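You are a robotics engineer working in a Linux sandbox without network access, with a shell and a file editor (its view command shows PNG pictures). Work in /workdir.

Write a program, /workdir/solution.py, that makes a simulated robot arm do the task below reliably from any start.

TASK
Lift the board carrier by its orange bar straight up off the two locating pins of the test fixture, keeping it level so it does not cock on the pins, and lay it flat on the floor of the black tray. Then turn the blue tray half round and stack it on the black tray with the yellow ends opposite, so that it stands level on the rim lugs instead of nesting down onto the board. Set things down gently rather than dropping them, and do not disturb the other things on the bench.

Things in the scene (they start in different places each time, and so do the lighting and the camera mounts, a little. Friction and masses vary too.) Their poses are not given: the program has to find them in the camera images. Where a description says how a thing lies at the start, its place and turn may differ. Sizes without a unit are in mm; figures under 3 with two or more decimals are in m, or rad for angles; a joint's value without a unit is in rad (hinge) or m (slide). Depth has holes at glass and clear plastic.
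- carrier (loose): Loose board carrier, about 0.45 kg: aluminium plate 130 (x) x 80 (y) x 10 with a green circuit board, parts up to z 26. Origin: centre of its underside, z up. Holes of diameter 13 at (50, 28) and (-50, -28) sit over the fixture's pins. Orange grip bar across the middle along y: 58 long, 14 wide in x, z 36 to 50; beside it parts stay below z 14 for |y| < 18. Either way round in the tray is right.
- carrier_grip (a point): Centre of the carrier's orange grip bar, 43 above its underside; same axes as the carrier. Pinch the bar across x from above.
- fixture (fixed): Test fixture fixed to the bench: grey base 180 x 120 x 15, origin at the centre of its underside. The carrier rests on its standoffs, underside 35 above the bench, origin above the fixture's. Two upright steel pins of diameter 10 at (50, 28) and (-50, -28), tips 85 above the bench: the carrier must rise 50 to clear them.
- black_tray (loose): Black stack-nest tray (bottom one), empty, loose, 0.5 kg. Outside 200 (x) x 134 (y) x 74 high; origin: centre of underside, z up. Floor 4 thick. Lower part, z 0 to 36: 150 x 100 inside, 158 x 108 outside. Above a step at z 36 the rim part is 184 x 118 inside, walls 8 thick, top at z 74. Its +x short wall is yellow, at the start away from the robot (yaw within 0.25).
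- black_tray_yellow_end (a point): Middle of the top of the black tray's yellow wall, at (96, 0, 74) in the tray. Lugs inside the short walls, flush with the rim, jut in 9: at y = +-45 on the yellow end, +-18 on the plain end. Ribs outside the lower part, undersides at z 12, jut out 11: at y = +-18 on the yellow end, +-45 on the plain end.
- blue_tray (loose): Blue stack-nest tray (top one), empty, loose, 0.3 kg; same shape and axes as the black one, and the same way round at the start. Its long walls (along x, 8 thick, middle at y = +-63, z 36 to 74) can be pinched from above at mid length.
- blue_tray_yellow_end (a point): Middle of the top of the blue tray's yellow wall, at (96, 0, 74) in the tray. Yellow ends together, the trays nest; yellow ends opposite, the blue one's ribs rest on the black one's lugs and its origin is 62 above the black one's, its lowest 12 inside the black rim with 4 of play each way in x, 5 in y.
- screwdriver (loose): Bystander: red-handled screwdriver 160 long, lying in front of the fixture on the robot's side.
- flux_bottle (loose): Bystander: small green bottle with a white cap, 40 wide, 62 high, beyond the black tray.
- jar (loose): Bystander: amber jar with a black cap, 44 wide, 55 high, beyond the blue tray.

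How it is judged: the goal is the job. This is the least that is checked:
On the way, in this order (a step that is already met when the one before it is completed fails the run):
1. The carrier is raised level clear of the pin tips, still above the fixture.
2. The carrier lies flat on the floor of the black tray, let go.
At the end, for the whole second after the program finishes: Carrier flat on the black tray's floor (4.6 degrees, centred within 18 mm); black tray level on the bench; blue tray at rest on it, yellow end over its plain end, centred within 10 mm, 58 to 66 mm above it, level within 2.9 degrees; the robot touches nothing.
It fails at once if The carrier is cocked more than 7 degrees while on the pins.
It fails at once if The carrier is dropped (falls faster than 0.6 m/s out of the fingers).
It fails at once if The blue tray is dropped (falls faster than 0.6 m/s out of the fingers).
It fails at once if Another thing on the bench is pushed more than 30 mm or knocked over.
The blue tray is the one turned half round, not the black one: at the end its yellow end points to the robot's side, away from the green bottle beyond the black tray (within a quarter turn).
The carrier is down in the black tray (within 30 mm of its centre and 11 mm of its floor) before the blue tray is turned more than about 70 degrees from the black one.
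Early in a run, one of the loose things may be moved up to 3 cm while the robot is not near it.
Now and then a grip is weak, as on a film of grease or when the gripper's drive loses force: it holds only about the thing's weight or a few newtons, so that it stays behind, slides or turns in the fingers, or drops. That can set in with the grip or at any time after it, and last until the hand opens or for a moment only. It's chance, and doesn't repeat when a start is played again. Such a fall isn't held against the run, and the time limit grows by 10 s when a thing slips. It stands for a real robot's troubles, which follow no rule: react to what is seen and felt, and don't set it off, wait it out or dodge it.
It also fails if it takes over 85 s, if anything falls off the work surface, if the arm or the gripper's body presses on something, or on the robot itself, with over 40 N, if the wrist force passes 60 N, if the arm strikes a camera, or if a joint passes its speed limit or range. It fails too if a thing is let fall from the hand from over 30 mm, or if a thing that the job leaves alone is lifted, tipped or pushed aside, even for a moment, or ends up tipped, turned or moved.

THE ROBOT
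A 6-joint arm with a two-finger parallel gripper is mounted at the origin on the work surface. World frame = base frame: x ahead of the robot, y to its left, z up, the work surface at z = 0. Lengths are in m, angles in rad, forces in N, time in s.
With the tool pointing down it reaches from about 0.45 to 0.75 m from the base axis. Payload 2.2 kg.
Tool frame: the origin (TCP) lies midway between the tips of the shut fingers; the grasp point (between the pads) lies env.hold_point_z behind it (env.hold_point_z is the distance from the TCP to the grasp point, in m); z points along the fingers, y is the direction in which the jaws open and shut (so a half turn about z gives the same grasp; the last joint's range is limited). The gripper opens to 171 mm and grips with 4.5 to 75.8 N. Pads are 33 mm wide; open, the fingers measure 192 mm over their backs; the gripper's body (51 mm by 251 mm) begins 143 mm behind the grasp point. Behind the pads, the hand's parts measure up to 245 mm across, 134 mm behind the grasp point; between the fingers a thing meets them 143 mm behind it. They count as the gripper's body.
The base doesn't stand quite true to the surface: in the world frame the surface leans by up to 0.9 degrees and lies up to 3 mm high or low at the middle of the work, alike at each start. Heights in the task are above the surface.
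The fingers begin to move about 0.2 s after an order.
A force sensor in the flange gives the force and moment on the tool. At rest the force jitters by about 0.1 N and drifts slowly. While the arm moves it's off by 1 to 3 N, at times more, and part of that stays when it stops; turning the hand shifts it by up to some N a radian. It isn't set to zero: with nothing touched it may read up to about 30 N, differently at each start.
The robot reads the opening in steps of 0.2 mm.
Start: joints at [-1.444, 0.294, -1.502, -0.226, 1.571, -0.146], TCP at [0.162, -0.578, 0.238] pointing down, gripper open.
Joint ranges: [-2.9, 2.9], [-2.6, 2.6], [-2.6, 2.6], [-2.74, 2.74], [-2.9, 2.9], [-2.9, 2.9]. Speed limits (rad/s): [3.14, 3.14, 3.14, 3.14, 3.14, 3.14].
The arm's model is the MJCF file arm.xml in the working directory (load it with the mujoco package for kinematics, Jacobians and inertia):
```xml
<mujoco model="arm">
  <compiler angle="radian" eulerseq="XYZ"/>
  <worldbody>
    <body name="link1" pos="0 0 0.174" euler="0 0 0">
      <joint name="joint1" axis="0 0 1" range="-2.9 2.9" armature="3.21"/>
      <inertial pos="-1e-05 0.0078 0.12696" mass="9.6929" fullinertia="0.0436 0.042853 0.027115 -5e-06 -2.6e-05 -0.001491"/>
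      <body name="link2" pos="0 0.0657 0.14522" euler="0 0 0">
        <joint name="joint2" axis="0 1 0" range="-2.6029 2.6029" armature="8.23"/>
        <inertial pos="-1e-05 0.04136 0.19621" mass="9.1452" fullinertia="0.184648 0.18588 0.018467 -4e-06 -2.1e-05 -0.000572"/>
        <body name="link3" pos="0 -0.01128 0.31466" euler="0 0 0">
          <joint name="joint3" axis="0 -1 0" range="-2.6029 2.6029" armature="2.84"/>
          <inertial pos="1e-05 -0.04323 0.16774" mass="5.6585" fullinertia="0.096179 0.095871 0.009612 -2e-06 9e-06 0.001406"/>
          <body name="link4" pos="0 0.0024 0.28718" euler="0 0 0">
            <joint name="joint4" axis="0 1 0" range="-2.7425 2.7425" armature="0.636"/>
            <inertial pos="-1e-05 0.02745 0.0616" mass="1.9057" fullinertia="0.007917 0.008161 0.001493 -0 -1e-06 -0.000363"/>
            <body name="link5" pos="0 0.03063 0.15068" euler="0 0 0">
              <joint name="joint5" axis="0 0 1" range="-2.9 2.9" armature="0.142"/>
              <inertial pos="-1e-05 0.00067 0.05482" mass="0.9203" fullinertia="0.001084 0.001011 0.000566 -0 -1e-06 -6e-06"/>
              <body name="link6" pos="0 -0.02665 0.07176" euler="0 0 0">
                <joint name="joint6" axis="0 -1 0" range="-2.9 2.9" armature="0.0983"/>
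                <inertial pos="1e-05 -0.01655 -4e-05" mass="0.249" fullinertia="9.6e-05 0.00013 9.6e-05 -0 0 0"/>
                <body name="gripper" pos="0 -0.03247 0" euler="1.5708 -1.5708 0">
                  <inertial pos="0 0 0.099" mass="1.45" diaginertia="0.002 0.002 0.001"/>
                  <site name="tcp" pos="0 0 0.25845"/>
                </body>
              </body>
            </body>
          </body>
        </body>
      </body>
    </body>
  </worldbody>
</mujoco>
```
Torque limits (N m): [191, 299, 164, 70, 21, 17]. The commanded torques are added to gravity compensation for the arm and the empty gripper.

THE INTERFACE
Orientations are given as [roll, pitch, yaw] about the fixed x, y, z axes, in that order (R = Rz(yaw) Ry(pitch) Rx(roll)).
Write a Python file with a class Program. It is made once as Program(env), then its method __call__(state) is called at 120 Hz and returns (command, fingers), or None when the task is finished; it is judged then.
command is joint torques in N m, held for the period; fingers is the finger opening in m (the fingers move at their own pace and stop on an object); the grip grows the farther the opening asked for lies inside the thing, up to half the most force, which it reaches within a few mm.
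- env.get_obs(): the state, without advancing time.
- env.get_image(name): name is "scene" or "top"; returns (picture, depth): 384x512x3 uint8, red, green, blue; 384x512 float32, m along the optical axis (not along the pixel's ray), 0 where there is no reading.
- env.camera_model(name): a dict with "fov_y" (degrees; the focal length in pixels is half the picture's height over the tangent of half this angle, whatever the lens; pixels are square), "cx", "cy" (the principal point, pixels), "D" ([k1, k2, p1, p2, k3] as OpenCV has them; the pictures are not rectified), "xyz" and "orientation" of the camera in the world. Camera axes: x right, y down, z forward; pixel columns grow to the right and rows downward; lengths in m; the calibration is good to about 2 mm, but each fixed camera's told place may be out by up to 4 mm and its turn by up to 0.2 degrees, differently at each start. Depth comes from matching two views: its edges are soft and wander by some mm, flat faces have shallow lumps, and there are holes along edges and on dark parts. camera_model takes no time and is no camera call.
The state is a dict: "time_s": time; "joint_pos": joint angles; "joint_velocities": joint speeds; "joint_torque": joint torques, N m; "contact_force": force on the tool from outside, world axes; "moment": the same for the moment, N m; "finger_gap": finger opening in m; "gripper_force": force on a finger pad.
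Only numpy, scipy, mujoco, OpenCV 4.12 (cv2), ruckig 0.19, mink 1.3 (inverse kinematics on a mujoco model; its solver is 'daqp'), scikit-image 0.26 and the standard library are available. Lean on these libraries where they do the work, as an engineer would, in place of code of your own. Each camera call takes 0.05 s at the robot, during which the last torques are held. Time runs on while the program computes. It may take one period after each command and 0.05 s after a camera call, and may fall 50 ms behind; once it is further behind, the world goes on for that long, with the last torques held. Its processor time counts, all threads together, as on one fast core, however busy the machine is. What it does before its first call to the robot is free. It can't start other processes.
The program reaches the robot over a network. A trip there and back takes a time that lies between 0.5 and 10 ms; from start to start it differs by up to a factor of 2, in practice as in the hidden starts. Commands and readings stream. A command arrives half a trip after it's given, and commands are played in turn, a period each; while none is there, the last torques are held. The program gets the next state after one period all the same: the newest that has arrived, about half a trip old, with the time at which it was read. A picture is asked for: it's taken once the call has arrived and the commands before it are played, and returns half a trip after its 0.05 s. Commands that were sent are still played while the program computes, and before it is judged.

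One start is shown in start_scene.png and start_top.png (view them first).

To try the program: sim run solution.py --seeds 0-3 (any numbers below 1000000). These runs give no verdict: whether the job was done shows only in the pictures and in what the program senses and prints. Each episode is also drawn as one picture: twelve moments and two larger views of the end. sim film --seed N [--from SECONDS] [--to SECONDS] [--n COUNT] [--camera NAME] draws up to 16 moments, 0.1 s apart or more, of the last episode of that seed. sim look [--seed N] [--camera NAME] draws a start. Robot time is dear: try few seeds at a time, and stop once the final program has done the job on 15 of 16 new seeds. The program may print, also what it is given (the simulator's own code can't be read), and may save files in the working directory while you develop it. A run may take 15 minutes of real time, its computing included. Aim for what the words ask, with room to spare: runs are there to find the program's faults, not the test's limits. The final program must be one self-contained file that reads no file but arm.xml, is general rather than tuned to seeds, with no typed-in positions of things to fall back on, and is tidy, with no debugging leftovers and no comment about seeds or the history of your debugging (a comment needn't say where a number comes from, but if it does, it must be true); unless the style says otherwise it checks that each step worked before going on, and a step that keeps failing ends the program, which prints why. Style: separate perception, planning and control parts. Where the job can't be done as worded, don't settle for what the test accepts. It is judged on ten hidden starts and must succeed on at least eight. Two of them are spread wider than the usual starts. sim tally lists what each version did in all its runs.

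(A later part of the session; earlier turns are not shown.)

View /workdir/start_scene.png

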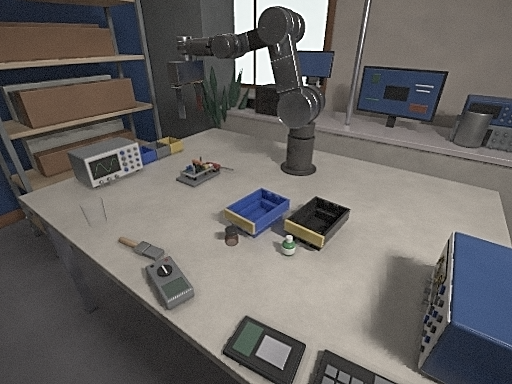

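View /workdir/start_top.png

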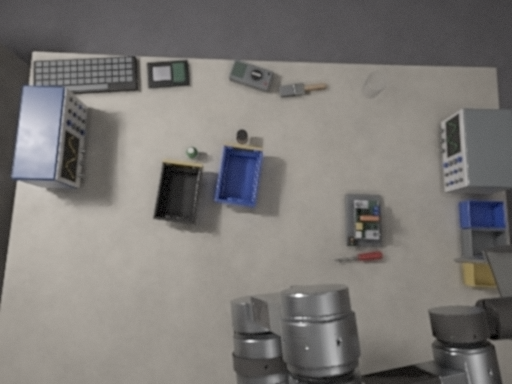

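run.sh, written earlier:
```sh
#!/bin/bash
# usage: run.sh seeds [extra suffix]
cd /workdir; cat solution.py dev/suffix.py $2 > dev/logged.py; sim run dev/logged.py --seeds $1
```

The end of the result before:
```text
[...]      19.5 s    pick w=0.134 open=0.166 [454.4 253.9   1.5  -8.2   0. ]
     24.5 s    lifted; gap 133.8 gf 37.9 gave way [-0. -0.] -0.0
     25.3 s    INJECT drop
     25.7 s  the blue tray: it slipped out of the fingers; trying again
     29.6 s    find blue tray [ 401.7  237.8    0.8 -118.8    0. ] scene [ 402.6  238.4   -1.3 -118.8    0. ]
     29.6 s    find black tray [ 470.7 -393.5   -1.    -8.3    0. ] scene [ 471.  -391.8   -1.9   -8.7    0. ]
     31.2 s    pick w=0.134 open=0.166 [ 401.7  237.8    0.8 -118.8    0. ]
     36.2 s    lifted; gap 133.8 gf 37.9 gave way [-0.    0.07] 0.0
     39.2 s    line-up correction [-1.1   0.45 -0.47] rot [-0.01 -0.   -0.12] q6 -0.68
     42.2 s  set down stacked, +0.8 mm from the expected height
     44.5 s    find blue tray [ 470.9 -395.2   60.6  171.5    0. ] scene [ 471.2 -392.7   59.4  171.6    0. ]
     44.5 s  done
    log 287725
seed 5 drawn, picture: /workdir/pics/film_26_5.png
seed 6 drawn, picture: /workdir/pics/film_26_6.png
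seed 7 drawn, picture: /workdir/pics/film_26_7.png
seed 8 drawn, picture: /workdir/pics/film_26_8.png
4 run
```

```bash
cd /workdir; sim film --seed 7 --from 7.4 --to 8.5 --n 8; python dev/lp.py 265656 3 18
```

View /workdir/pics/film_26_7.png

View /workdir/pics/a.png

```text
picture: /workdir/pics/part_0_7.png
```

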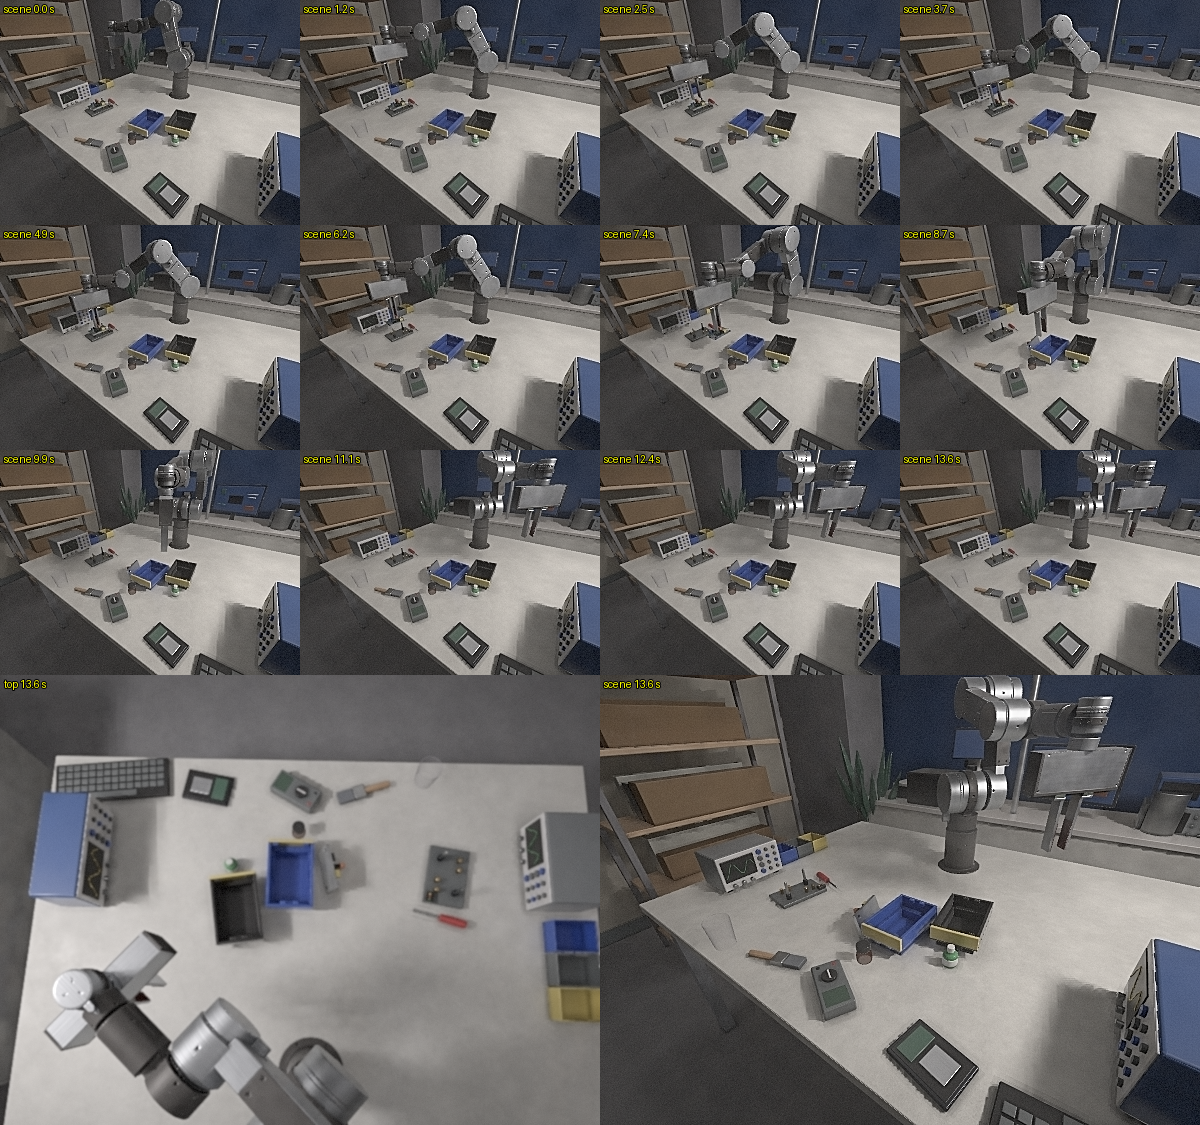

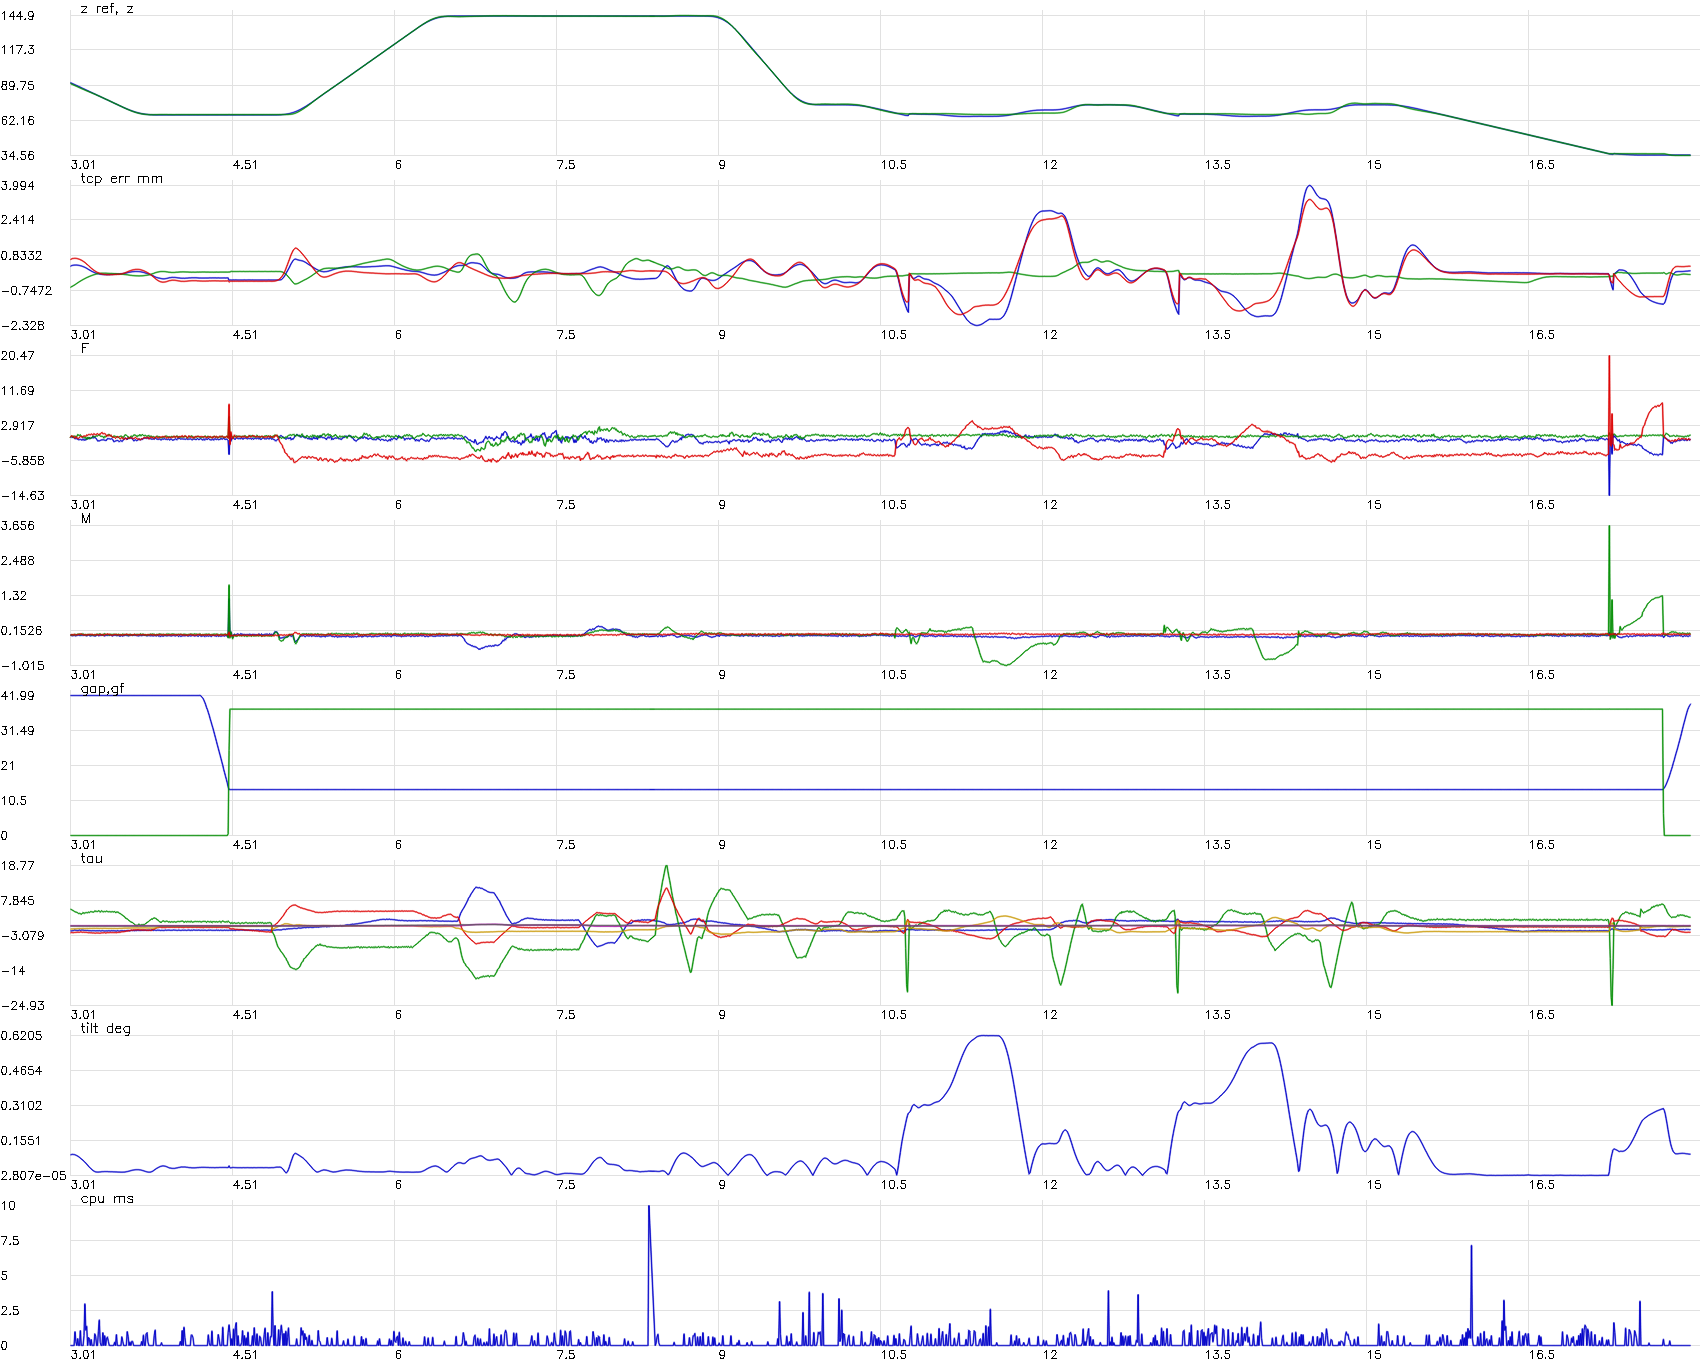

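```bash
cd /workdir; PYTHONPATH=dev python - <<'EOF'
from ed import Ed
e=Ed()
e.between("    def find(self, name):","    def _yellow_end_ahead",'''    def find(self, name):
        """Search the last survey for a thing. Gives a Sighting, or None."""
        fits = [self._fit(name, self.top, guesses) for guesses in self._guesses(name)]
        pose, seen = max(fits, key=lambda fit: fit[1], default=(None, 0))
        if seen < self.FOUND:
            return None
        shape = self.SHAPES[name]
        if shape is CARRIER:
            # It is too small for a slight lean to be believed, and too easily hidden from the scene camera.
            return self._from_top(fit_outline(shape, self.top, levelled(pose) if tilt_of(pose) < 0.17 else pose))
        pose = fit_outline(shape, self.top, self._yellow_end_ahead(pose) if shape is TRAY else pose)
        depth_pose = self.follow(name, [pose])
        if depth_pose is None or shift_between(pose, depth_pose) > 22 * MM or turn_between(pose, depth_pose) > 0.12:
            return self._from_top(pose)
        scene_pose = fit_outline(shape, self.scene, depth_pose)
        if name not in self.MAY_LEAN:
            self.disagreement[:2] = scene_pose[:2, 3] - pose[:2, 3]
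        return Sighting(mean_pose([pose, scene_pose]), scene_pose, depth_pose)

    def follow(self, name, guesses):
        """A thing's pose by the depth in the last scene picture, or None."""
        pose, seen = self._fit(name, self.scene, guesses)
        return pose if seen >= self.FOLLOWED else None

    def track(self, name, sighting, tolerance):
        """A new sighting if the last scene picture shows that a thing has moved, else the old one."""
        before = sighting.depth_pose
        ring = [turned(angle)[:3, 0] * 22 * MM for angle in np.arange(6) * np.pi / 3]
        now = self.follow(name, [before] + [pose_at(shift) @ before for shift in ring])
        if now is None or max(shift_between(now, before), 0.1 * turn_between(now, before)) < tolerance:
            return sighting
        return sighting.moved_to(now)

    def held_tray(self, expected):
        """The blue tray's pose as the scene camera sees it, if need be slid or turned in the fingers; or None."""
        slid = [raised(expected, -slide) for slide in (0, 12 * MM, 24 * MM)]
        pose = self.follow('blue tray', slid + [slid[1] @ pose_at(rotvec=(0, pitch, 0)) for pitch in (0.25, -0.25)])
        return None if pose is None else fit_outline(TRAY, self.scene, pose)

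    def _from_top(self, pose):
        scene_pose = pose_at(self.disagreement) @ pose
        return Sighting(mean_pose([pose, scene_pose]), scene_pose, scene_pose)

    def _fit(self, name, view, guesses):
        chosen = ~view.dark if name == 'blue tray' else ~view.blue
        if name in self.MAY_LEAN:
            freedoms = LEVEL, FREE
        else:
            freedoms = (FLAT,) if view is self.top else (LEVEL,)
        return best_fit(self.SHAPES[name], view, chosen, guesses, freedoms)

    def _guesses(self, name):
        """Lists of likely poses, one list for each patch of the thing's colour in the top picture."""
        top, height = self.top, self.top.points[:, 2]
        if name == 'blue tray':
            return [tray_guesses(blob, top.eye) for blob in top.blobs(top.blue, 300)]
        if name == 'black tray':
            blobs = top.blobs(top.dark & (height > 28 * MM) & (height < 85 * MM), 200)
            blobs += top.blobs(~top.blue & (height > 58 * MM) & (height < 85 * MM), 200)
            poses = [at_height(tray_guesses(blob, top.eye)[0], 0) for blob in blobs]
            return [[pose @ pose_at((x, 0, 0)) for x in (0, 16 * MM, -16 * MM)] for pose in poses]
        carriers = [carrier_guesses(blob) for blob in top.blobs(top.orange & (height > 25 * MM), 15)]
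        if name == 'fixture':
            return [[at_height(pose, 0) for pose in poses if tilt_of(pose) < 0.01] for poses in carriers]
        return carriers

''')
e.rep("""    pose, _ = max(fits, key=lambda fit: fit[1])
    distance, _ = cKDTree(points).query(from_local(pose, shape.landmarks))
    return pose, np.mean(distance < 12 * MM)""","""    pose, _ = max(fits, key=lambda fit: fit[1])
    distance, _ = cKDTree(points).query(from_local(pose, shape.landmarks))
    return pose, np.mean(distance < 12 * MM)""")
e.between("        def grasps(offsets, width, opening):","        return self._choose(kinds, [STACKED",'''        def grasps(spots, width, play):
            ways = (Grasp(pose_at((x, y, TRAY_GRIP_HEIGHT), (0, 0, yaw)) @ POINT_DOWN, width, width + 2 * play,
                          TRAY_HEIGHT - TRAY_GRIP_HEIGHT, TRAY_MASS) for x, y in spots for yaw in (0, np.pi))
            return [grasp for grasp in ways if finger_room(grasp, local) > 8 * MM]

        local = to_local(blue, obstacles)
        wall = (TRAY_WIDTH - TRAY_WALL) / 2
        kinds = [grasps([(0, 0)], TRAY_WIDTH, 16 * MM),
                 grasps([(0, 0)], TRAY_WIDTH, 10 * MM),
                 grasps([(25 * MM, 0), (-25 * MM, 0)], TRAY_WIDTH, 10 * MM),
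                 grasps([(0, wall), (0, -wall)], TRAY_WALL, 12 * MM)]
''')
e.rep("50 * MM - tip[2], 0.45)","BAR_TOP - tip[2], CARRIER_MASS)")
e.rep("BAR_WIDTH = 14 * MM\n","BAR_TOP = 50 * MM\nBAR_WIDTH = 14 * MM\nCARRIER_MASS = 0.45\n")
e.rep("TRAY_WALL = 8 * MM\n","TRAY_WALL = 8 * MM\nTRAY_STEP = 36 * MM\nTRAY_MASS = 0.3\n")
e.rep("(0, 0, yaw)), 36 * MM, 23 * MM)","(0, 0, yaw)), TRAY_STEP, 23 * MM)")
e.rep("turned(1.05 * side)","turned(1.25 * side)")
e.between("    def _look_around(self):","    def _find(",'''    def _look_around(self):
        """Take the arm out of the way, to the other side if it has just looked from this one, and survey."""
        hand = self.arm.target()
        side = 1 if hand[1, 3] > 0 else -1
        if shift_between(hand, self.planner.aside(side)) < 10 * MM:
            side = -side
        if hand[2, 3] < TRAVEL_HEIGHT - MM:
            yield from self.arm.move(approach_of(hand), self.RISE)
        yield from self.arm.move(self.planner.aside(side), self.TRAVEL)
        yield from self.arm.settle()
        self.eyes.survey()

''')
e.between("    def _follow_black(","    def _black_pose",'''    def _track(self, name, before):
        now = self.eyes.track(name, before, 3.5 * MM)
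        if now is not before:
            self._say(f'the {name} has moved by {shift_between(now.pose, before.pose) / MM:.0f} mm')
        return now

''')
e.rep("self._follow_black(8 * MM)","self.black = self._track('black tray', self.black)")
e.rep("self._follow_black(6 * MM)","self.black = self._track('black tray', self.black)")
e.between("            now = self.eyes.follow('blue tray'","            yield from self._pick(blue.pose)","""            planned, blue = blue, self._track('blue tray', blue)
            if shift_between(blue.pose, planned.pose) > 8 * MM:
                raise Setback('the grasp has to be planned anew')
""")
e.between("        hand = self.arm.hand()\n        held =","    @staticmethod\n    def _off_the_edge",'''        hand = self.arm.hand()
        held = hand @ np.linalg.inv(self.grasp.tcp)
        seen = self.eyes.held_tray(pose_at(self.black.scene_pose[:3, 3] - self._black_pose()[:3, 3]) @ held)
        if seen is None:
            raise Setback('the scene camera does not find it in the fingers')
        to_camera = pose_at(seen[:3, 3] - held[:3, 3])
        still_to_go = self.black.scene_pose @ place.pose @ np.linalg.inv(seen)
        return np.linalg.inv(to_camera) @ still_to_go @ to_camera @ hand

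    def _set_down(self, hand, place):
        """Lower the held thing until it is borne, and let go. If it lands on an edge, move off that edge."""
        arm = self.arm
        above_edge = place.edge - place.pose[2, 3] + 7 * MM
        yield from arm.move(at_height(hand, arm.target()[2, 3]), self.RISE)
        tare = arm.wrench()
        for _ in range(6):
            touched = yield from arm.move(raised(hand, above_edge), self.RISE / 2, touch=self.LANDING_FORCE + 2)
            if not touched:
                yield from arm.settle()
                tare = arm.wrench()
                touched = yield from arm.move(raised(hand, -12 * MM), self.TOUCH_DOWN, touch=self.LANDING_FORCE)
            if not touched:
                raise Setback('nothing bears it at its place')
            yield from arm.press(self.LANDING_FORCE, tare, 0.25)
            if arm.hand()[2, 3] - hand[2, 3] > place.leeway and place in STACKED + CROSSWISE:
                self.eyes.glance()      # it may only have slid down in the fingers
                hand = at_height(hand, self._line_up(place)[2, 3])
            early = arm.hand()[2, 3] - hand[2, 3]
            if early <= place.leeway:
                yield from arm.open(self.grasp.opening)
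                self._say(f'set down {place.name}, {early / MM:+.1f} mm from the expected height')
                return
            self._say(f'touched {early / MM:.0f} mm too high; moving off the edge')
            load = yield from arm.press(self.LANDING_FORCE + 2, tare, 0.5)
            hand = pose_at(self._off_the_edge(load)) @ hand
            above_edge = max(above_edge, early + 7 * MM)
            yield from arm.move(raised(arm.target(), 6 * MM), self.FEEL)
            yield from arm.settle()
        raise Failure(f'it keeps landing on an edge instead of {place.name}')

''')
e.rep("@dataclass\nclass Place:","@dataclass(eq=False)\nclass Place:")
e.save()
EOF
export OPENBLAS_NUM_THREADS=1; python dev/t1.py | tail -6 | cut -c1-400
cat > dev/t6.py <<'EOF'
# offline: ruckig/IK fuzz, decor extents, lighting margins
from t1 import *
m=mujoco.MjModel.from_xml_path('arm.xml');K=Kinematics(m,np.eye(4));rng=np.random.default_rng(0)
st=dict(joint_pos=np.array([-1.444,.294,-1.502,-.226,1.571,-.146]),joint_velocities=np.zeros(6),contact_force=np.zeros(3),moment=np.zeros(3),finger_gap=.17,gripper_force=0)
a=Arm(m,K,st);list(a.halt());vmax=0;n=0;qmax=np.zeros(6);emax=0
for i in range(500):
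    h=turned(rng.uniform(-1.2,1.2))@pose_at((rng.uniform(.43,.75),0,rng.uniform(.03,.24)),np.r_[rng.normal(0,.15,2)*(i%4==0),0])@turned(rng.uniform(-4,4))@POINT_DOWN
    if i%5==1:h=raised(a.target(),rng.choice([0,1e-9,1e-5,.002]))
    try:
        g=a.move(h,rng.choice([.5,.5,.33]));stop=rng.integers(600);k=0
        for k,_ in enumerate(g):
            vmax=max(vmax,abs(a.speeds).max());qmax=np.maximum(qmax,abs(a.joints))
            if k==stop:list(a.halt());break
        else: emax=max(emax,abs(K.hand(a.joints)-h).max())
        n+=1
    except Setback:pass
print('moves',n,'vmax',vmax,qmax*100,'end err',emax)
for f in sorted(glob.glob('data/[ps]*.pkl'))[:6]:
    e=Env(f);P=Perception(e);pts=P.cameras[0].cloud(e.d['top'][0][1]);pts=pts[(e.d['top'][0][1].ravel()>0)&(pts[:,0]>.4)&(pts[:,2]>.12)&(pts[:,2]<.4)]
    print([(np.percentile(abs(q[:,1]),.5).round(2),np.percentile(q[:,0],.5).round(2),np.percentile(q[:,2],99).round(2)) for q in(pts[pts[:,1]>0],pts[pts[:,1]<0])])
for gain,gam,tint in((.6,1,(1,1,1)),(1.2,.7,(1,1,1)),(1,1.4,(1,1,1)),(1,1,(1.12,1,.85)),(1,1,(.88,1,1.12))):
    bad=0;worst=0
    for f in sorted(glob.glob('data/[ps]*.pkl')):
        e=Env(f);P=Perception(e);P.survey();ref={n:P.find(n).pose for n in('fixture','black tray','blue tray')}
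        for c in('top','scene'):im,dp=e.d[c][0];e.d[c][0]=((np.clip((im/255)**gam*gain*tint,0,1)*255).astype(np.uint8),dp)
        P.survey()
        for n in ref:
            s=P.find(n)
            if s is None or (n!='fixture' and turn_between(s.pose,ref[n])>.1):bad+=1;print(f,n)
            else:worst=max(worst,shift_between(s.pose,ref[n]))
    print(gain,gam,tint,'missed',bad,'worst shift',round(worst*1e3,1))
EOF
python dev/t6.py
```

```text
s29371 [ 607.7 -195.4   -0.4   -3.7    0. ] [ 2.   2.8 -0.6 -0.9  0. ] [ 606.3 -196.1   33.5   -2.6    0. ] [2.  2.8 0.  0.  0. ] [466.5  72.4  -0.4  -2.1   0. ] [ 3.1  2.7 -1.1 -0.3  0. ] [516.7 284.1   1.6   8.8   0. ] [ 3.4  3.3 -4.7  0.4  0. ] [ 83.  20. 481.]
fixture [-2.8  0.4 -0.4 -0.1  0. ] [4.5 3.2 0.3 0.7 0. ]
carrier [-2.8  0.4  0.   0.   0. ] [4.5 3.2 0.  0.  0. ]
black tray [-2.2  1.  -1.2 -0.   0. ] [4.  3.  0.6 0.5 0. ]
blue tray [-2.1  1.  -4.8  0.1  0. ] [4.5 2.6 0.8 0.2 0. ]
blue-black [1.6 1.3 1.2 0.5 0. ] car-black [1.3 2.3 0.6 0.5 0. ]
Traceback (most recent call last):
  File "/workdir/dev/t6.py", line 11, in <module>
    for k,_ in enumerate(g):
               ~~~~~~~~~^^^
  File "/workdir/solution.py", line 792, in move
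    while self._advance():
          ~~~~~~~~~~~~~^^
  File "/workdir/solution.py", line 744, in _advance
    result = self.generator.update(self.motion, self.output)
ruckig.RuckigError: 
[ruckig] error in step 2 in dof: 2 for t sync: 0.000000 input: 
inp.synchronization = Synchronization.Phase
inp.current_position = [0.463857832394157, 0.8098848225499385, 0.1143814002014945, 3.11586696719856, -0.02832505243047944, -0.0009765474736762486]
inp.current_velocity = [1.123956252143307e-17, -5.389207598701283e-17, 3.180326372624146e-17, 0, -1.01192202765314e-17, 5.907786579998779e-17]
inp.current_acceleration = [5.551115123125783e-16, -8.881784197001252e-16, -5.551115123125783e-16, 0, -1.110223024625157e-15, -1.110223024625157e-15]
inp.target_position = [0.463857832394157, 0.8098848225499385, 0.1143814002014945, 3.11586696719856, -0.02832505243047933, -0.0009765474736762518]
inp.target_velocity = [0, 0, 0, 0, 0, 0]
inp.target_acceleration = [0, 0, 0, 0, 0, 0]
inp.max_velocity = [0.33, 0.5689655172413793, 0.33, 1.8, 0.6, 0.6]
inp.max_acceleration = [1, 1.7, 1, 4, 2, 2]
inp.max_jerk = [6, 10.2, 6, 24, 12, 12]
inp.max_position = [inf, inf, inf, inf, inf, inf]
inp.min_position = [-inf, -inf, -inf, -inf, -inf, -inf]
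```

```bash
cd /workdir; PYTHONPATH=dev python - <<'EOF'
from ed import Ed
e=Ed()
e.rep("""        if result != ruckig.Result.Working:
            self.speeds, self.accelerations = np.zeros(6), np.zeros(6)
""","""        if result != ruckig.Result.Working:
            self._rest_at(joints)
""")
e.rep("""        self.motion.control_interface = ruckig.ControlInterface.Velocity
""","""        if not self.speeds.any():
            return
        self.motion.control_interface = ruckig.ControlInterface.Velocity
""")
e.rep("""        self.motion.max_velocity = [speed""","""        if np.allclose(self.motion.target_position, self.motion.current_position, rtol=0, atol=1e-5):
            return False
        self.motion.max_velocity = [speed""")
e.save()
EOF
export OPENBLAS_NUM_THREADS=1; sed -i 's/range(500)/range(1500)/' dev/t6.py; time python dev/t6.py; wc -l solution.py
```

```text
moves 1327 vmax 2.671270352278423 [158.   99.9 252.5 148.5 194.6 286.9] end err 9.999999999996123e-06
[(np.float32(0.63), np.float32(0.45), np.float32(0.18)), (np.float32(0.62), np.float32(0.47), np.float32(0.15))]
[(np.float32(0.63), np.float32(0.46), np.float32(0.17)), (np.float32(0.62), np.float32(0.47), np.float32(0.16))]
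[(np.float32(0.63), np.float32(0.45), np.float32(0.18)), (np.float32(0.63), np.float32(0.47), np.float32(0.16))]
[(np.float32(0.62), np.float32(0.45), np.float32(0.17)), (np.float32(0.62), np.float32(0.46), np.float32(0.16))]
[(np.float32(0.63), np.float32(0.45), np.float32(0.18)), (np.float32(0.62), np.float32(0.47), np.float32(0.16))]
[(np.float32(0.62), np.float32(0.44), np.float32(0.18)), (np.float32(0.62), np.float32(0.47), np.float32(0.15))]
0.6 1 (1, 1, 1) missed 0 worst shift 2.5
data/s279801.pkl fixture
data/s290146.pkl fixture
data/s293716.pkl fixture
1.2 0.7 (1, 1, 1) missed 3 worst shift 2.4
1 1.4 (1, 1, 1) missed 0 worst shift 1.8
1 1 (1.12, 1, 0.85) missed 0 worst shift 2.1
1 1 (0.88, 1, 1.12) missed 0 worst shift 2.4
1085 solution.py

real	2m2.419s
user	2m1.497s
sys	0m0.840s
```

```bash
cd /workdir; PYTHONPATH=dev python - <<'EOF'
from ed import Ed
e=Ed()
e.rep("(red > 1.2 * green) & (green > 1.07 * blue) & (red > 0.35)","(red > 1.14 * green) & (red - green > green - blue) & (red > 0.35)")
e.save()
EOF
export OPENBLAS_NUM_THREADS=1; sed -i 's/range(1500)/range(5)/' dev/t6.py; python dev/t6.py | tail -6;  python dev/t1.py | tail -5; grep -n "^class \|^def " solution.py | head -60
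sed -i 's/^VERB=True/VERB=False/' dev/fault_suffix.py; cat dev/fault_suffix.py > dev/f.py; echo "FAULTS={264918:dict(c=3.0,pinch=1),292531:dict(c=1.0,b=5.0),263928:dict(c=2.3,b=4.4),276360:dict(c=3.2,b=.5)}" >> dev/f.py; dev/run.sh 9-12 dev/f.py
```

```text
[(np.float32(0.62), np.float32(0.44), np.float32(0.18)), (np.float32(0.62), np.float32(0.47), np.float32(0.15))]
0.6 1 (1, 1, 1) missed 0 worst shift 2.5
1.2 0.7 (1, 1, 1) missed 0 worst shift 2.4
1 1.4 (1, 1, 1) missed 0 worst shift 1.8
1 1 (1.12, 1, 0.85) missed 0 worst shift 2.1
1 1 (0.88, 1, 1.12) missed 0 worst shift 2.4
fixture [-2.8  0.4 -0.3  0.   0. ] [4.5 3.2 0.3 0.6 0. ]
carrier [-2.8  0.4  0.   0.   0. ] [4.5 3.2 0.  0.  0. ]
black tray [-2.2  1.  -1.2 -0.   0. ] [4.  3.  0.6 0.5 0. ]
blue tray [-2.1  1.  -4.8  0.1  0. ] [4.5 2.6 0.8 0.2 0. ]
blue-black [1.6 1.3 1.2 0.5 0. ] car-black [1.3 2.2 0.6 0.5 0. ]
44:class Setback(Exception):
48:class Failure(Exception):
52:def pose_at(xyz=(0, 0, 0), rotvec=(0, 0, 0)):
59:def turned(angle):
63:def raised(pose, rise):
67:def at_height(pose, z):
71:def to_local(pose, points):
75:def from_local(pose, points):
79:def yaw_of(pose):
83:def tilt_of(pose):
87:def levelled(pose):
91:def mean_pose(poses):
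96:def wrap(angle):
100:def shift_between(a, b):
104:def turn_between(a, b):
112:def wall_faces(x, y, z0, z1, outward=1):
118:def top_face(x0, x1, y0, y1, z):
122:def ledge_faces(x, y, inner_x, inner_y, z):
127:class Shape:
161:def carrier_sides(z):
165:def carrier_tops(z):
182:class Camera:
220:def in_work_area(points):
225:class View:
274:def fit_depth(shape, points, eye, pose, gates, freedom):
290:def silhouette(shape, camera, pose):
310:def fit_outline(shape, view, pose):
344:def thinned(points, count):
348:def best_fit(shape, view, chosen, guesses, freedoms):
372:def tray_guesses(blob, eye):
387:def carrier_guesses(blob):
397:class Sighting:
411:class Perception:
512:class Kinematics:
548:class Grasp:
557:class Place:
571:def backed_off(hand, distance):
575:def approach_of(hand):
580:def finger_room(grasp, local_points):
589:class Planner:
650:class Servo:
683:class Arm:
854:class Program:
seed 9: ran (46.08 s, 0.4 s of it while the program computed)
  peaks (forces smoothed over 0.04 s; joint_speed as a share of its limit): {'wrist_N': 7.93, 'joint_speed': 0.69}
  printed:
      1.9 s    pick w=0.014 open=0.042 [ 527.6 -250.8   35.     9.7    0. ]
      6.7 s    lifted; gap 13.8 gf 37.9 gave way [-0.08  0.01] -0.0
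      7.7 s    INJECT drop
      8.1 s  the carrier: it slipped out of the fingers; trying again
     14.2 s    pick w=0.014 open=0.042 [506.   56.2  43.1  17.8  33.8]
     18.8 s    lifted; gap 13.9 gf 37.8 gave way [-0.12 -0.35] 0.0
     24.7 s  set down in the black tray, +2.0 mm from the expected height
     30.4 s    pick w=0.134 open=0.154 [492.7  48.2   1.6 -20.4   0. ]
     35.4 s    lifted; gap 133.8 gf 37.9 gave way [-0.03 -0.04] -0.0
     39.1 s    line-up correction [-2.68  0.21  1.28] rot [-0.01 -0.02  0.42] q6 0.28
     42.2 s  set down stacked, +0.3 mm from the expected height
     44.6 s  done
    log 264918
seed 10: ran (54.29 s, 0.42 s of it while the program computed)
  peaks (forces smoothed over 0.04 s; joint_speed as a share of its limit): {'wrist_N': 8.65, 'joint_speed': 0.57}
  printed:
      2.1 s    pick w=0.014 open=0.042 [ 624.5 -193.6   35.   -11.9    0. ]
      5.9 s    INJECT drop
      6.3 s  the carrier: it slipped out of the fingers; trying again
     11.6 s    pick w=0.014 open=0.042 [ 624.5 -193.6   35.   -11.9    0. ]
     16.3 s    lifted; gap 13.8 gf 37.9 gave way [ 0.01 -0.01] -0.0
     22.7 s  set down in the black tray, -0.3 mm from the expected height
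     28.7 s    pick w=0.134 open=0.166 [587.  -20.6   1.4 -13.4   0. ]
     33.7 s    lifted; gap 133.8 gf 37.9 gave way [ 0.09 -0.01] 0.0
     35.6 s    line-up correction [-2.97  1.15  1.08] rot [-0.03  0.01  0.62] q6 -1.42
     36.9 s    INJECT drop
     38.2 s  set down crosswise on the rim, +0.1 mm from the expected height
     41.5 s    pick w=0.134 open=0.166 [481.2 275.9  74.  102.5   0. ]
     45.5 s    lifted; gap 134.0 gf 37.9 gave way [-0.08 -0.01] 0.0
     47.2 s    line-up correction [-3.43 -1.56 -1.44] rot [0.01 0.   0.14] q6 0.15
     50.3 s  set down stacked, +1.6 mm from the expected height
     52.8 s  done
    log 292531
seed 11: ran (24.03 s, 0.24 s of it while the program computed)
  peaks (forces smoothed over 0.04 s; joint_speed as a share of its limit): {'wrist_N': 6.63, 'joint_speed': 0.41}
  printed:
      2.2 s    pick w=0.014 open=0.042 [ 525.1 -108.2   35.   -16.     0. ]
      7.0 s    lifted; gap 13.8 gf 37.9 gave way [ 1.03 -0.16] -0.1
      7.3 s    INJECT drop
      7.7 s  the carrier: it slipped out of the fingers; trying again
     10.9 s  the carrier: the cameras do not find the carrier; trying again
     14.8 s  the carrier: the cameras do not find the carrier; trying again
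     18.7 s  the carrier: the cameras do not find the carrier; trying again
     22.6 s  giving up: the carrier: the cameras do not find the carrier
    log 263928
seed 12: ran (55.75 s, 0.52 s of it while the program computed)
  peaks (forces smoothed over 0.04 s; joint_speed as a share of its limit): {'wrist_N': 8.95, 'joint_speed': 0.73}
  printed:
      2.1 s    pick w=0.014 open=0.042 [ 492.9 -162.3   35.   -10.8    0. ]
      6.9 s    lifted; gap 13.8 gf 37.9 gave way [-0.07  0.01] 0.0
      8.1 s    INJECT drop
      8.5 s  the carrier: it slipped out of the fingers; trying again
     14.0 s    pick w=0.014 open=0.042 [523.9 238.2  -1.5   4.9   0. ]
     18.8 s    lifted; gap 13.8 gf 37.9 gave way [-0.01  0.07] -0.0
     24.3 s  set down in the black tray, -1.2 mm from the expected height
     29.4 s    pick w=0.134 open=0.166 [493.6  86.1   1.3  17.3   0. ]
     33.1 s    INJECT drop
     33.5 s  the blue tray: it slipped out of the fingers; trying again
     39.5 s    pick w=0.134 open=0.166 [497.7  75.7   1.3  11.9   0. ]
     44.5 s    lifted; gap 133.8 gf 37.9 gave way [ 0.01 -0.  ] -0.0
     48.2 s    line-up correction [-6.71 -0.79  6.27] rot [ 0.01 -0.01 -0.07] q6 -2.73
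     51.5 s  set down stacked, +1.1 mm from the expected height
     54.3 s  done
    log 276360
seed 9 drawn, picture: /workdir/pics/film_30_9.png
seed 10 drawn, picture: /workdir/pics/film_30_10.png
seed 11 drawn, picture: /workdir/pics/film_30_11.png
seed 12 drawn, picture: /workdir/pics/film_30_12.png
4 run
```

View /workdir/pics/film_30_11.png

View /workdir/pics/film_30_9.png

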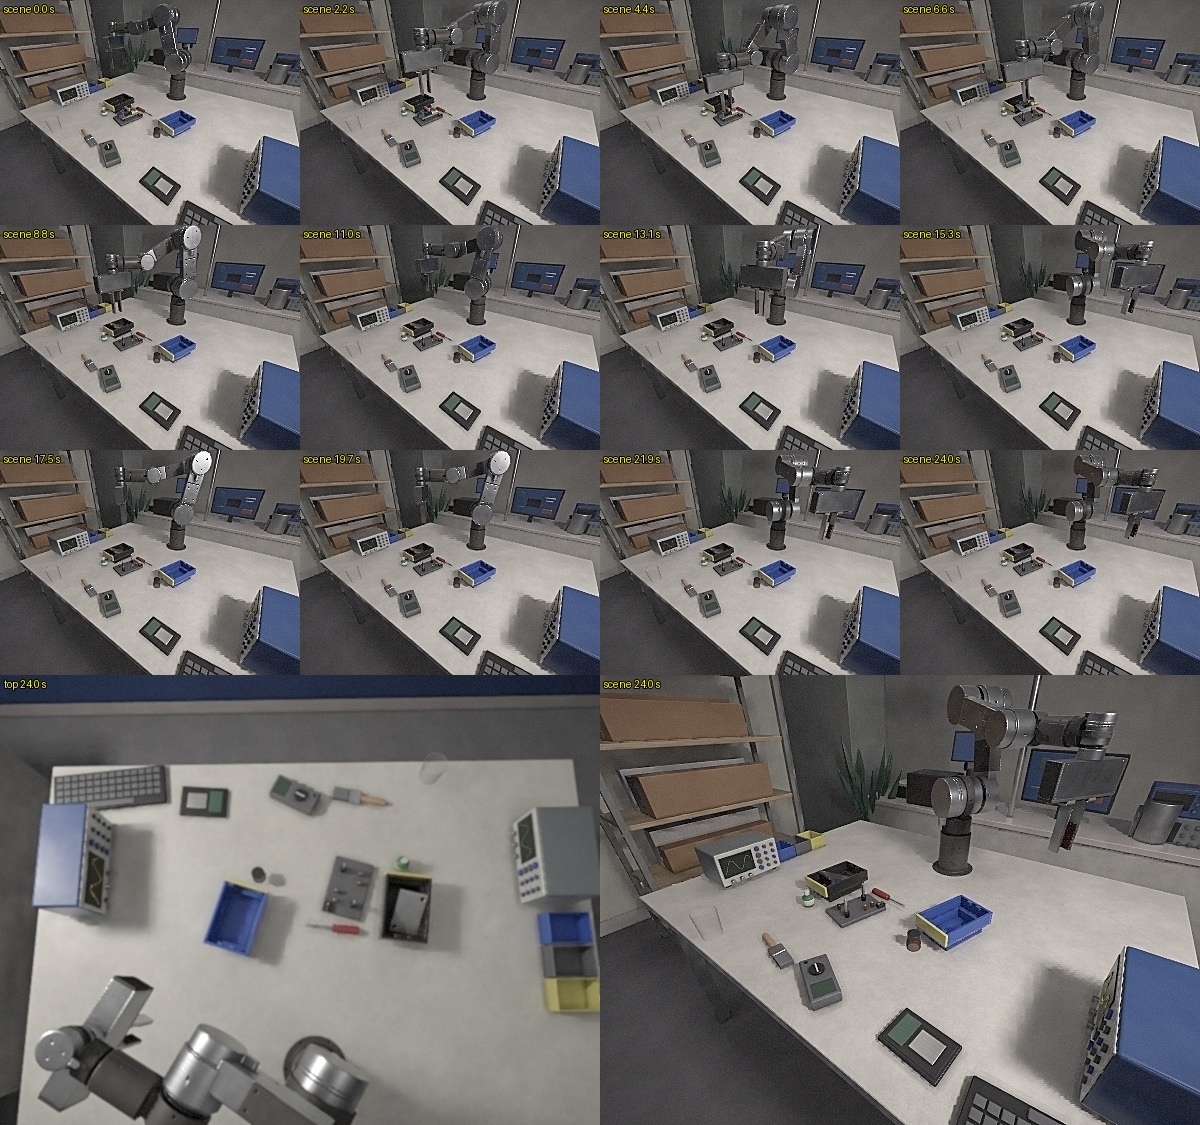

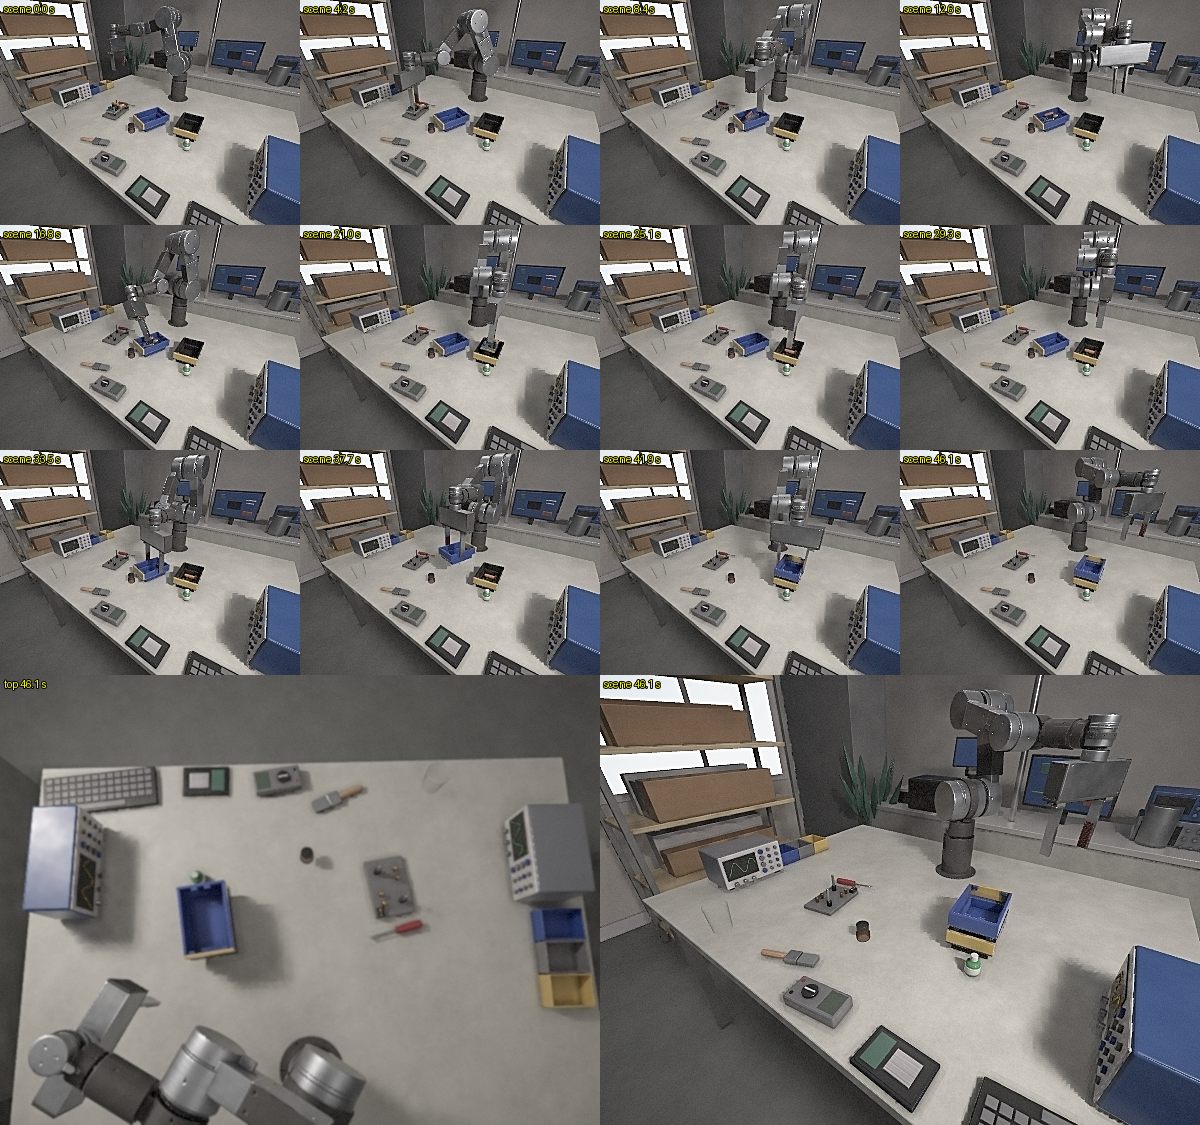

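```bash
cd /workdir; export OPENBLAS_NUM_THREADS=1; cat > dev/t7.py <<'EOF'
from t5 import *
rng=np.random.default_rng(1);errs=[]
for f in sorted(glob.glob('data/r*.pkl')):
    d,P,sv=load(f[6:-4]);L=d['L'];setv(P,sv[0]);b=P.find('black tray')
    held=(L[:,15]>35);k=np.flatnonzero(held[:-1]&~held[1:]&(np.abs(L[1:,14]-L[:-1,14])<1e-5)&(L[1:,15]>1))
    gl=[x for x in d['frames'][4:] if x[0]=='scene'][0];P.scene=View(P.cameras[1],*gl[3]);e=[]
    for _ in range(8):
        a=rng.uniform(0,7);m=pose_at((.032*np.cos(a),.032*np.sin(a),0));r=turned(rng.uniform(-.15,.15))
        s=P.track('black tray',Sighting(m@b.pose@r,m@b.scene_pose@r,m@b.depth_pose@r),.0035);e.append(shift_between(s.pose,b.pose)*1e3)
    print(f,'force dips at',L[k,0],'track err',np.array(e))
EOF
python dev/t7.py
sed -i 's/k\[2:\]/k[3:]/' dev/fault_suffix.py; python - <<'EOF'
s=open('dev/fault_suffix.py').read()
s=s.replace("        if s.until and","""            if n=='b' and 'near' in s.fault and shift_between(a.target(),s.black.pose)<s.fault['near']:
                s.fault.pop('near'); s.until=t+.25; s.w=a.held.width; s._say('  INJECT drop')
        if s.until and""")
open('dev/fault_suffix.py','w').write(s)
EOF
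cat dev/fault_suffix.py > dev/f.py; echo "FAULTS={290146:dict(pinch=1),287198:dict(near=.12),262140:dict(near=.17)}" >> dev/f.py; dev/run.sh 13-15 dev/f.py
```

```text
data/r253968.pkl force dips at [] track err [0.7 0.4 0.1 0.3 0.4 0.3 0.4 0.4]
data/r256823.pkl force dips at [] track err [0.1 0.1 0.2 0.4 0.2 0.1 0.5 0. ]
data/r257509.pkl force dips at [] track err [0.5 0.6 0.5 0.4 0.5 0.4 0.4 0.6]
data/r263928.pkl force dips at [] track err [7.6 7.6 7.6 7.6 7.6 7.6 7.7 7.6]
data/r264918.pkl force dips at [] track err [0.7 0.3 0.4 0.5 0.6 1.2 0.3 0.3]
data/r265656.pkl force dips at [] track err [0.3 0.4 0.4 0.4 0.3 0.4 0.4 0.3]
data/r266526.pkl force dips at [] track err [0.3 0.2 0.5 0.3 0.6 0.8 0.7 1. ]
data/r271644.pkl force dips at [] track err [0.2 0.7 0.4 0.2 0.2 0.3 0.4 0.5]
data/r276360.pkl force dips at [] track err [8.  8.1 8.2 8.1 8.2 8.1 8.1 7.8]
data/r279801.pkl force dips at [] track err [0.8 0.7 0.9 0.7 0.9 0.8 0.8 0.9]
data/r287725.pkl force dips at [] track err [0.6 0.3 0.1 0.4 0.6 0.1 0.2 0.2]
data/r292531.pkl force dips at [] track err [0.3 0.5 0.4 0.3 0.7 0.7 0.3 0.3]
data/r293716.pkl force dips at [] track err [0.5 0.2 0.2 0.1 0.1 0.3 0.4 0.1]
seed 13: ran (35.92 s, 0.5 s of it while the program computed)
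  peaks (forces smoothed over 0.04 s; joint_speed as a share of its limit): {'wrist_N': 8.58, 'joint_speed': 0.81}
  printed:
      1.9 s    pick w=0.014 open=0.042 [ 529.  -321.1   35.    -8.     0. ]
      6.6 s    lifted; gap 13.8 gf 37.9 gave way [0.07 0.03] 0.0
     13.2 s  set down in the black tray, +1.0 mm from the expected height
     19.9 s    pick w=0.008 open=0.032 [543.5 -92.8   1.6  -5.5   0. ]
     24.9 s    lifted; gap 7.8 gf 37.9 gave way [ 0.01 -0.03] -0.0
     28.9 s    line-up correction [-0.16 -1.06  1.77] rot [-0.   -0.01  0.3 ] q6 -2.39
     31.9 s  set down stacked, +0.9 mm from the expected height
     34.4 s  done
    log 290146
seed 14: ran (47.24 s, 0.47 s of it while the program computed)
  peaks (forces smoothed over 0.04 s; joint_speed as a share of its limit): {'wrist_N': 8.62, 'joint_speed': 0.65}
  printed:
      3.0 s    pick w=0.014 open=0.042 [419.2 229.4  35.   12.6   0. ]
      7.8 s    lifted; gap 13.8 gf 37.9 gave way [ 0.42 -0.18] -0.0
     14.2 s  set down in the black tray, +0.7 mm from the expected height
     21.1 s    pick w=0.134 open=0.166 [619.8  67.2   1.6 -15.9   0. ]
     26.1 s    lifted; gap 133.8 gf 37.9 gave way [-0.01 -0.  ] -0.0
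     28.4 s    INJECT drop
     28.8 s  the blue tray: it slipped out of the fingers; trying again
     34.2 s    pick w=0.134 open=0.166 [ 550.4 -156.    74.8 -164.5   25.2]
     38.5 s    lifted; gap 134.0 gf 37.9 gave way [ 0.24 -0.27] -0.0
     39.8 s    line-up correction [-1.25 -2.17 -2.92] rot [-0.   -0.03 -0.29] q6 -0.90
     43.0 s  set down stacked, +0.9 mm from the expected height
     45.8 s  done
    log 287198
seed 15: ran (47.03 s, 0.48 s of it while the program computed)
  peaks (forces smoothed over 0.04 s; joint_speed as a share of its limit): {'wrist_N': 10.2, 'joint_speed': 0.7}
  printed:
      2.4 s    pick w=0.014 open=0.042 [552.3 -21.9  35.  -15.5   0. ]
      7.2 s    lifted; gap 13.8 gf 37.9 gave way [ 0.95 -0.16] -0.0
     12.7 s  set down in the black tray, +0.7 mm from the expected height
     19.8 s    pick w=0.134 open=0.166 [487.9 318.4   1.5  26.6   0. ]
     24.8 s    lifted; gap 133.8 gf 37.9 gave way [ 0.   -0.01] -0.0
     28.1 s    INJECT drop
     28.5 s  the blue tray: it slipped out of the fingers; trying again
     34.3 s    pick w=0.134 open=0.166 [ 511.8 -114.1   74.5 -162.2   23. ]
     38.6 s    lifted; gap 134.0 gf 37.8 gave way [-0.21 -0.89] -0.2
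     39.8 s    line-up correction [-0.18 -0.04  0.06] rot [ 0.01 -0.04  0.16] q6 -0.70
     42.9 s  set down stacked, +1.1 mm from the expected height
     45.5 s  done
    log 262140
seed 13 drawn, picture: /workdir/pics/film_33_13.png
seed 14 drawn, picture: /workdir/pics/film_33_14.png
seed 15 drawn, picture: /workdir/pics/film_33_15.png
3 run
```

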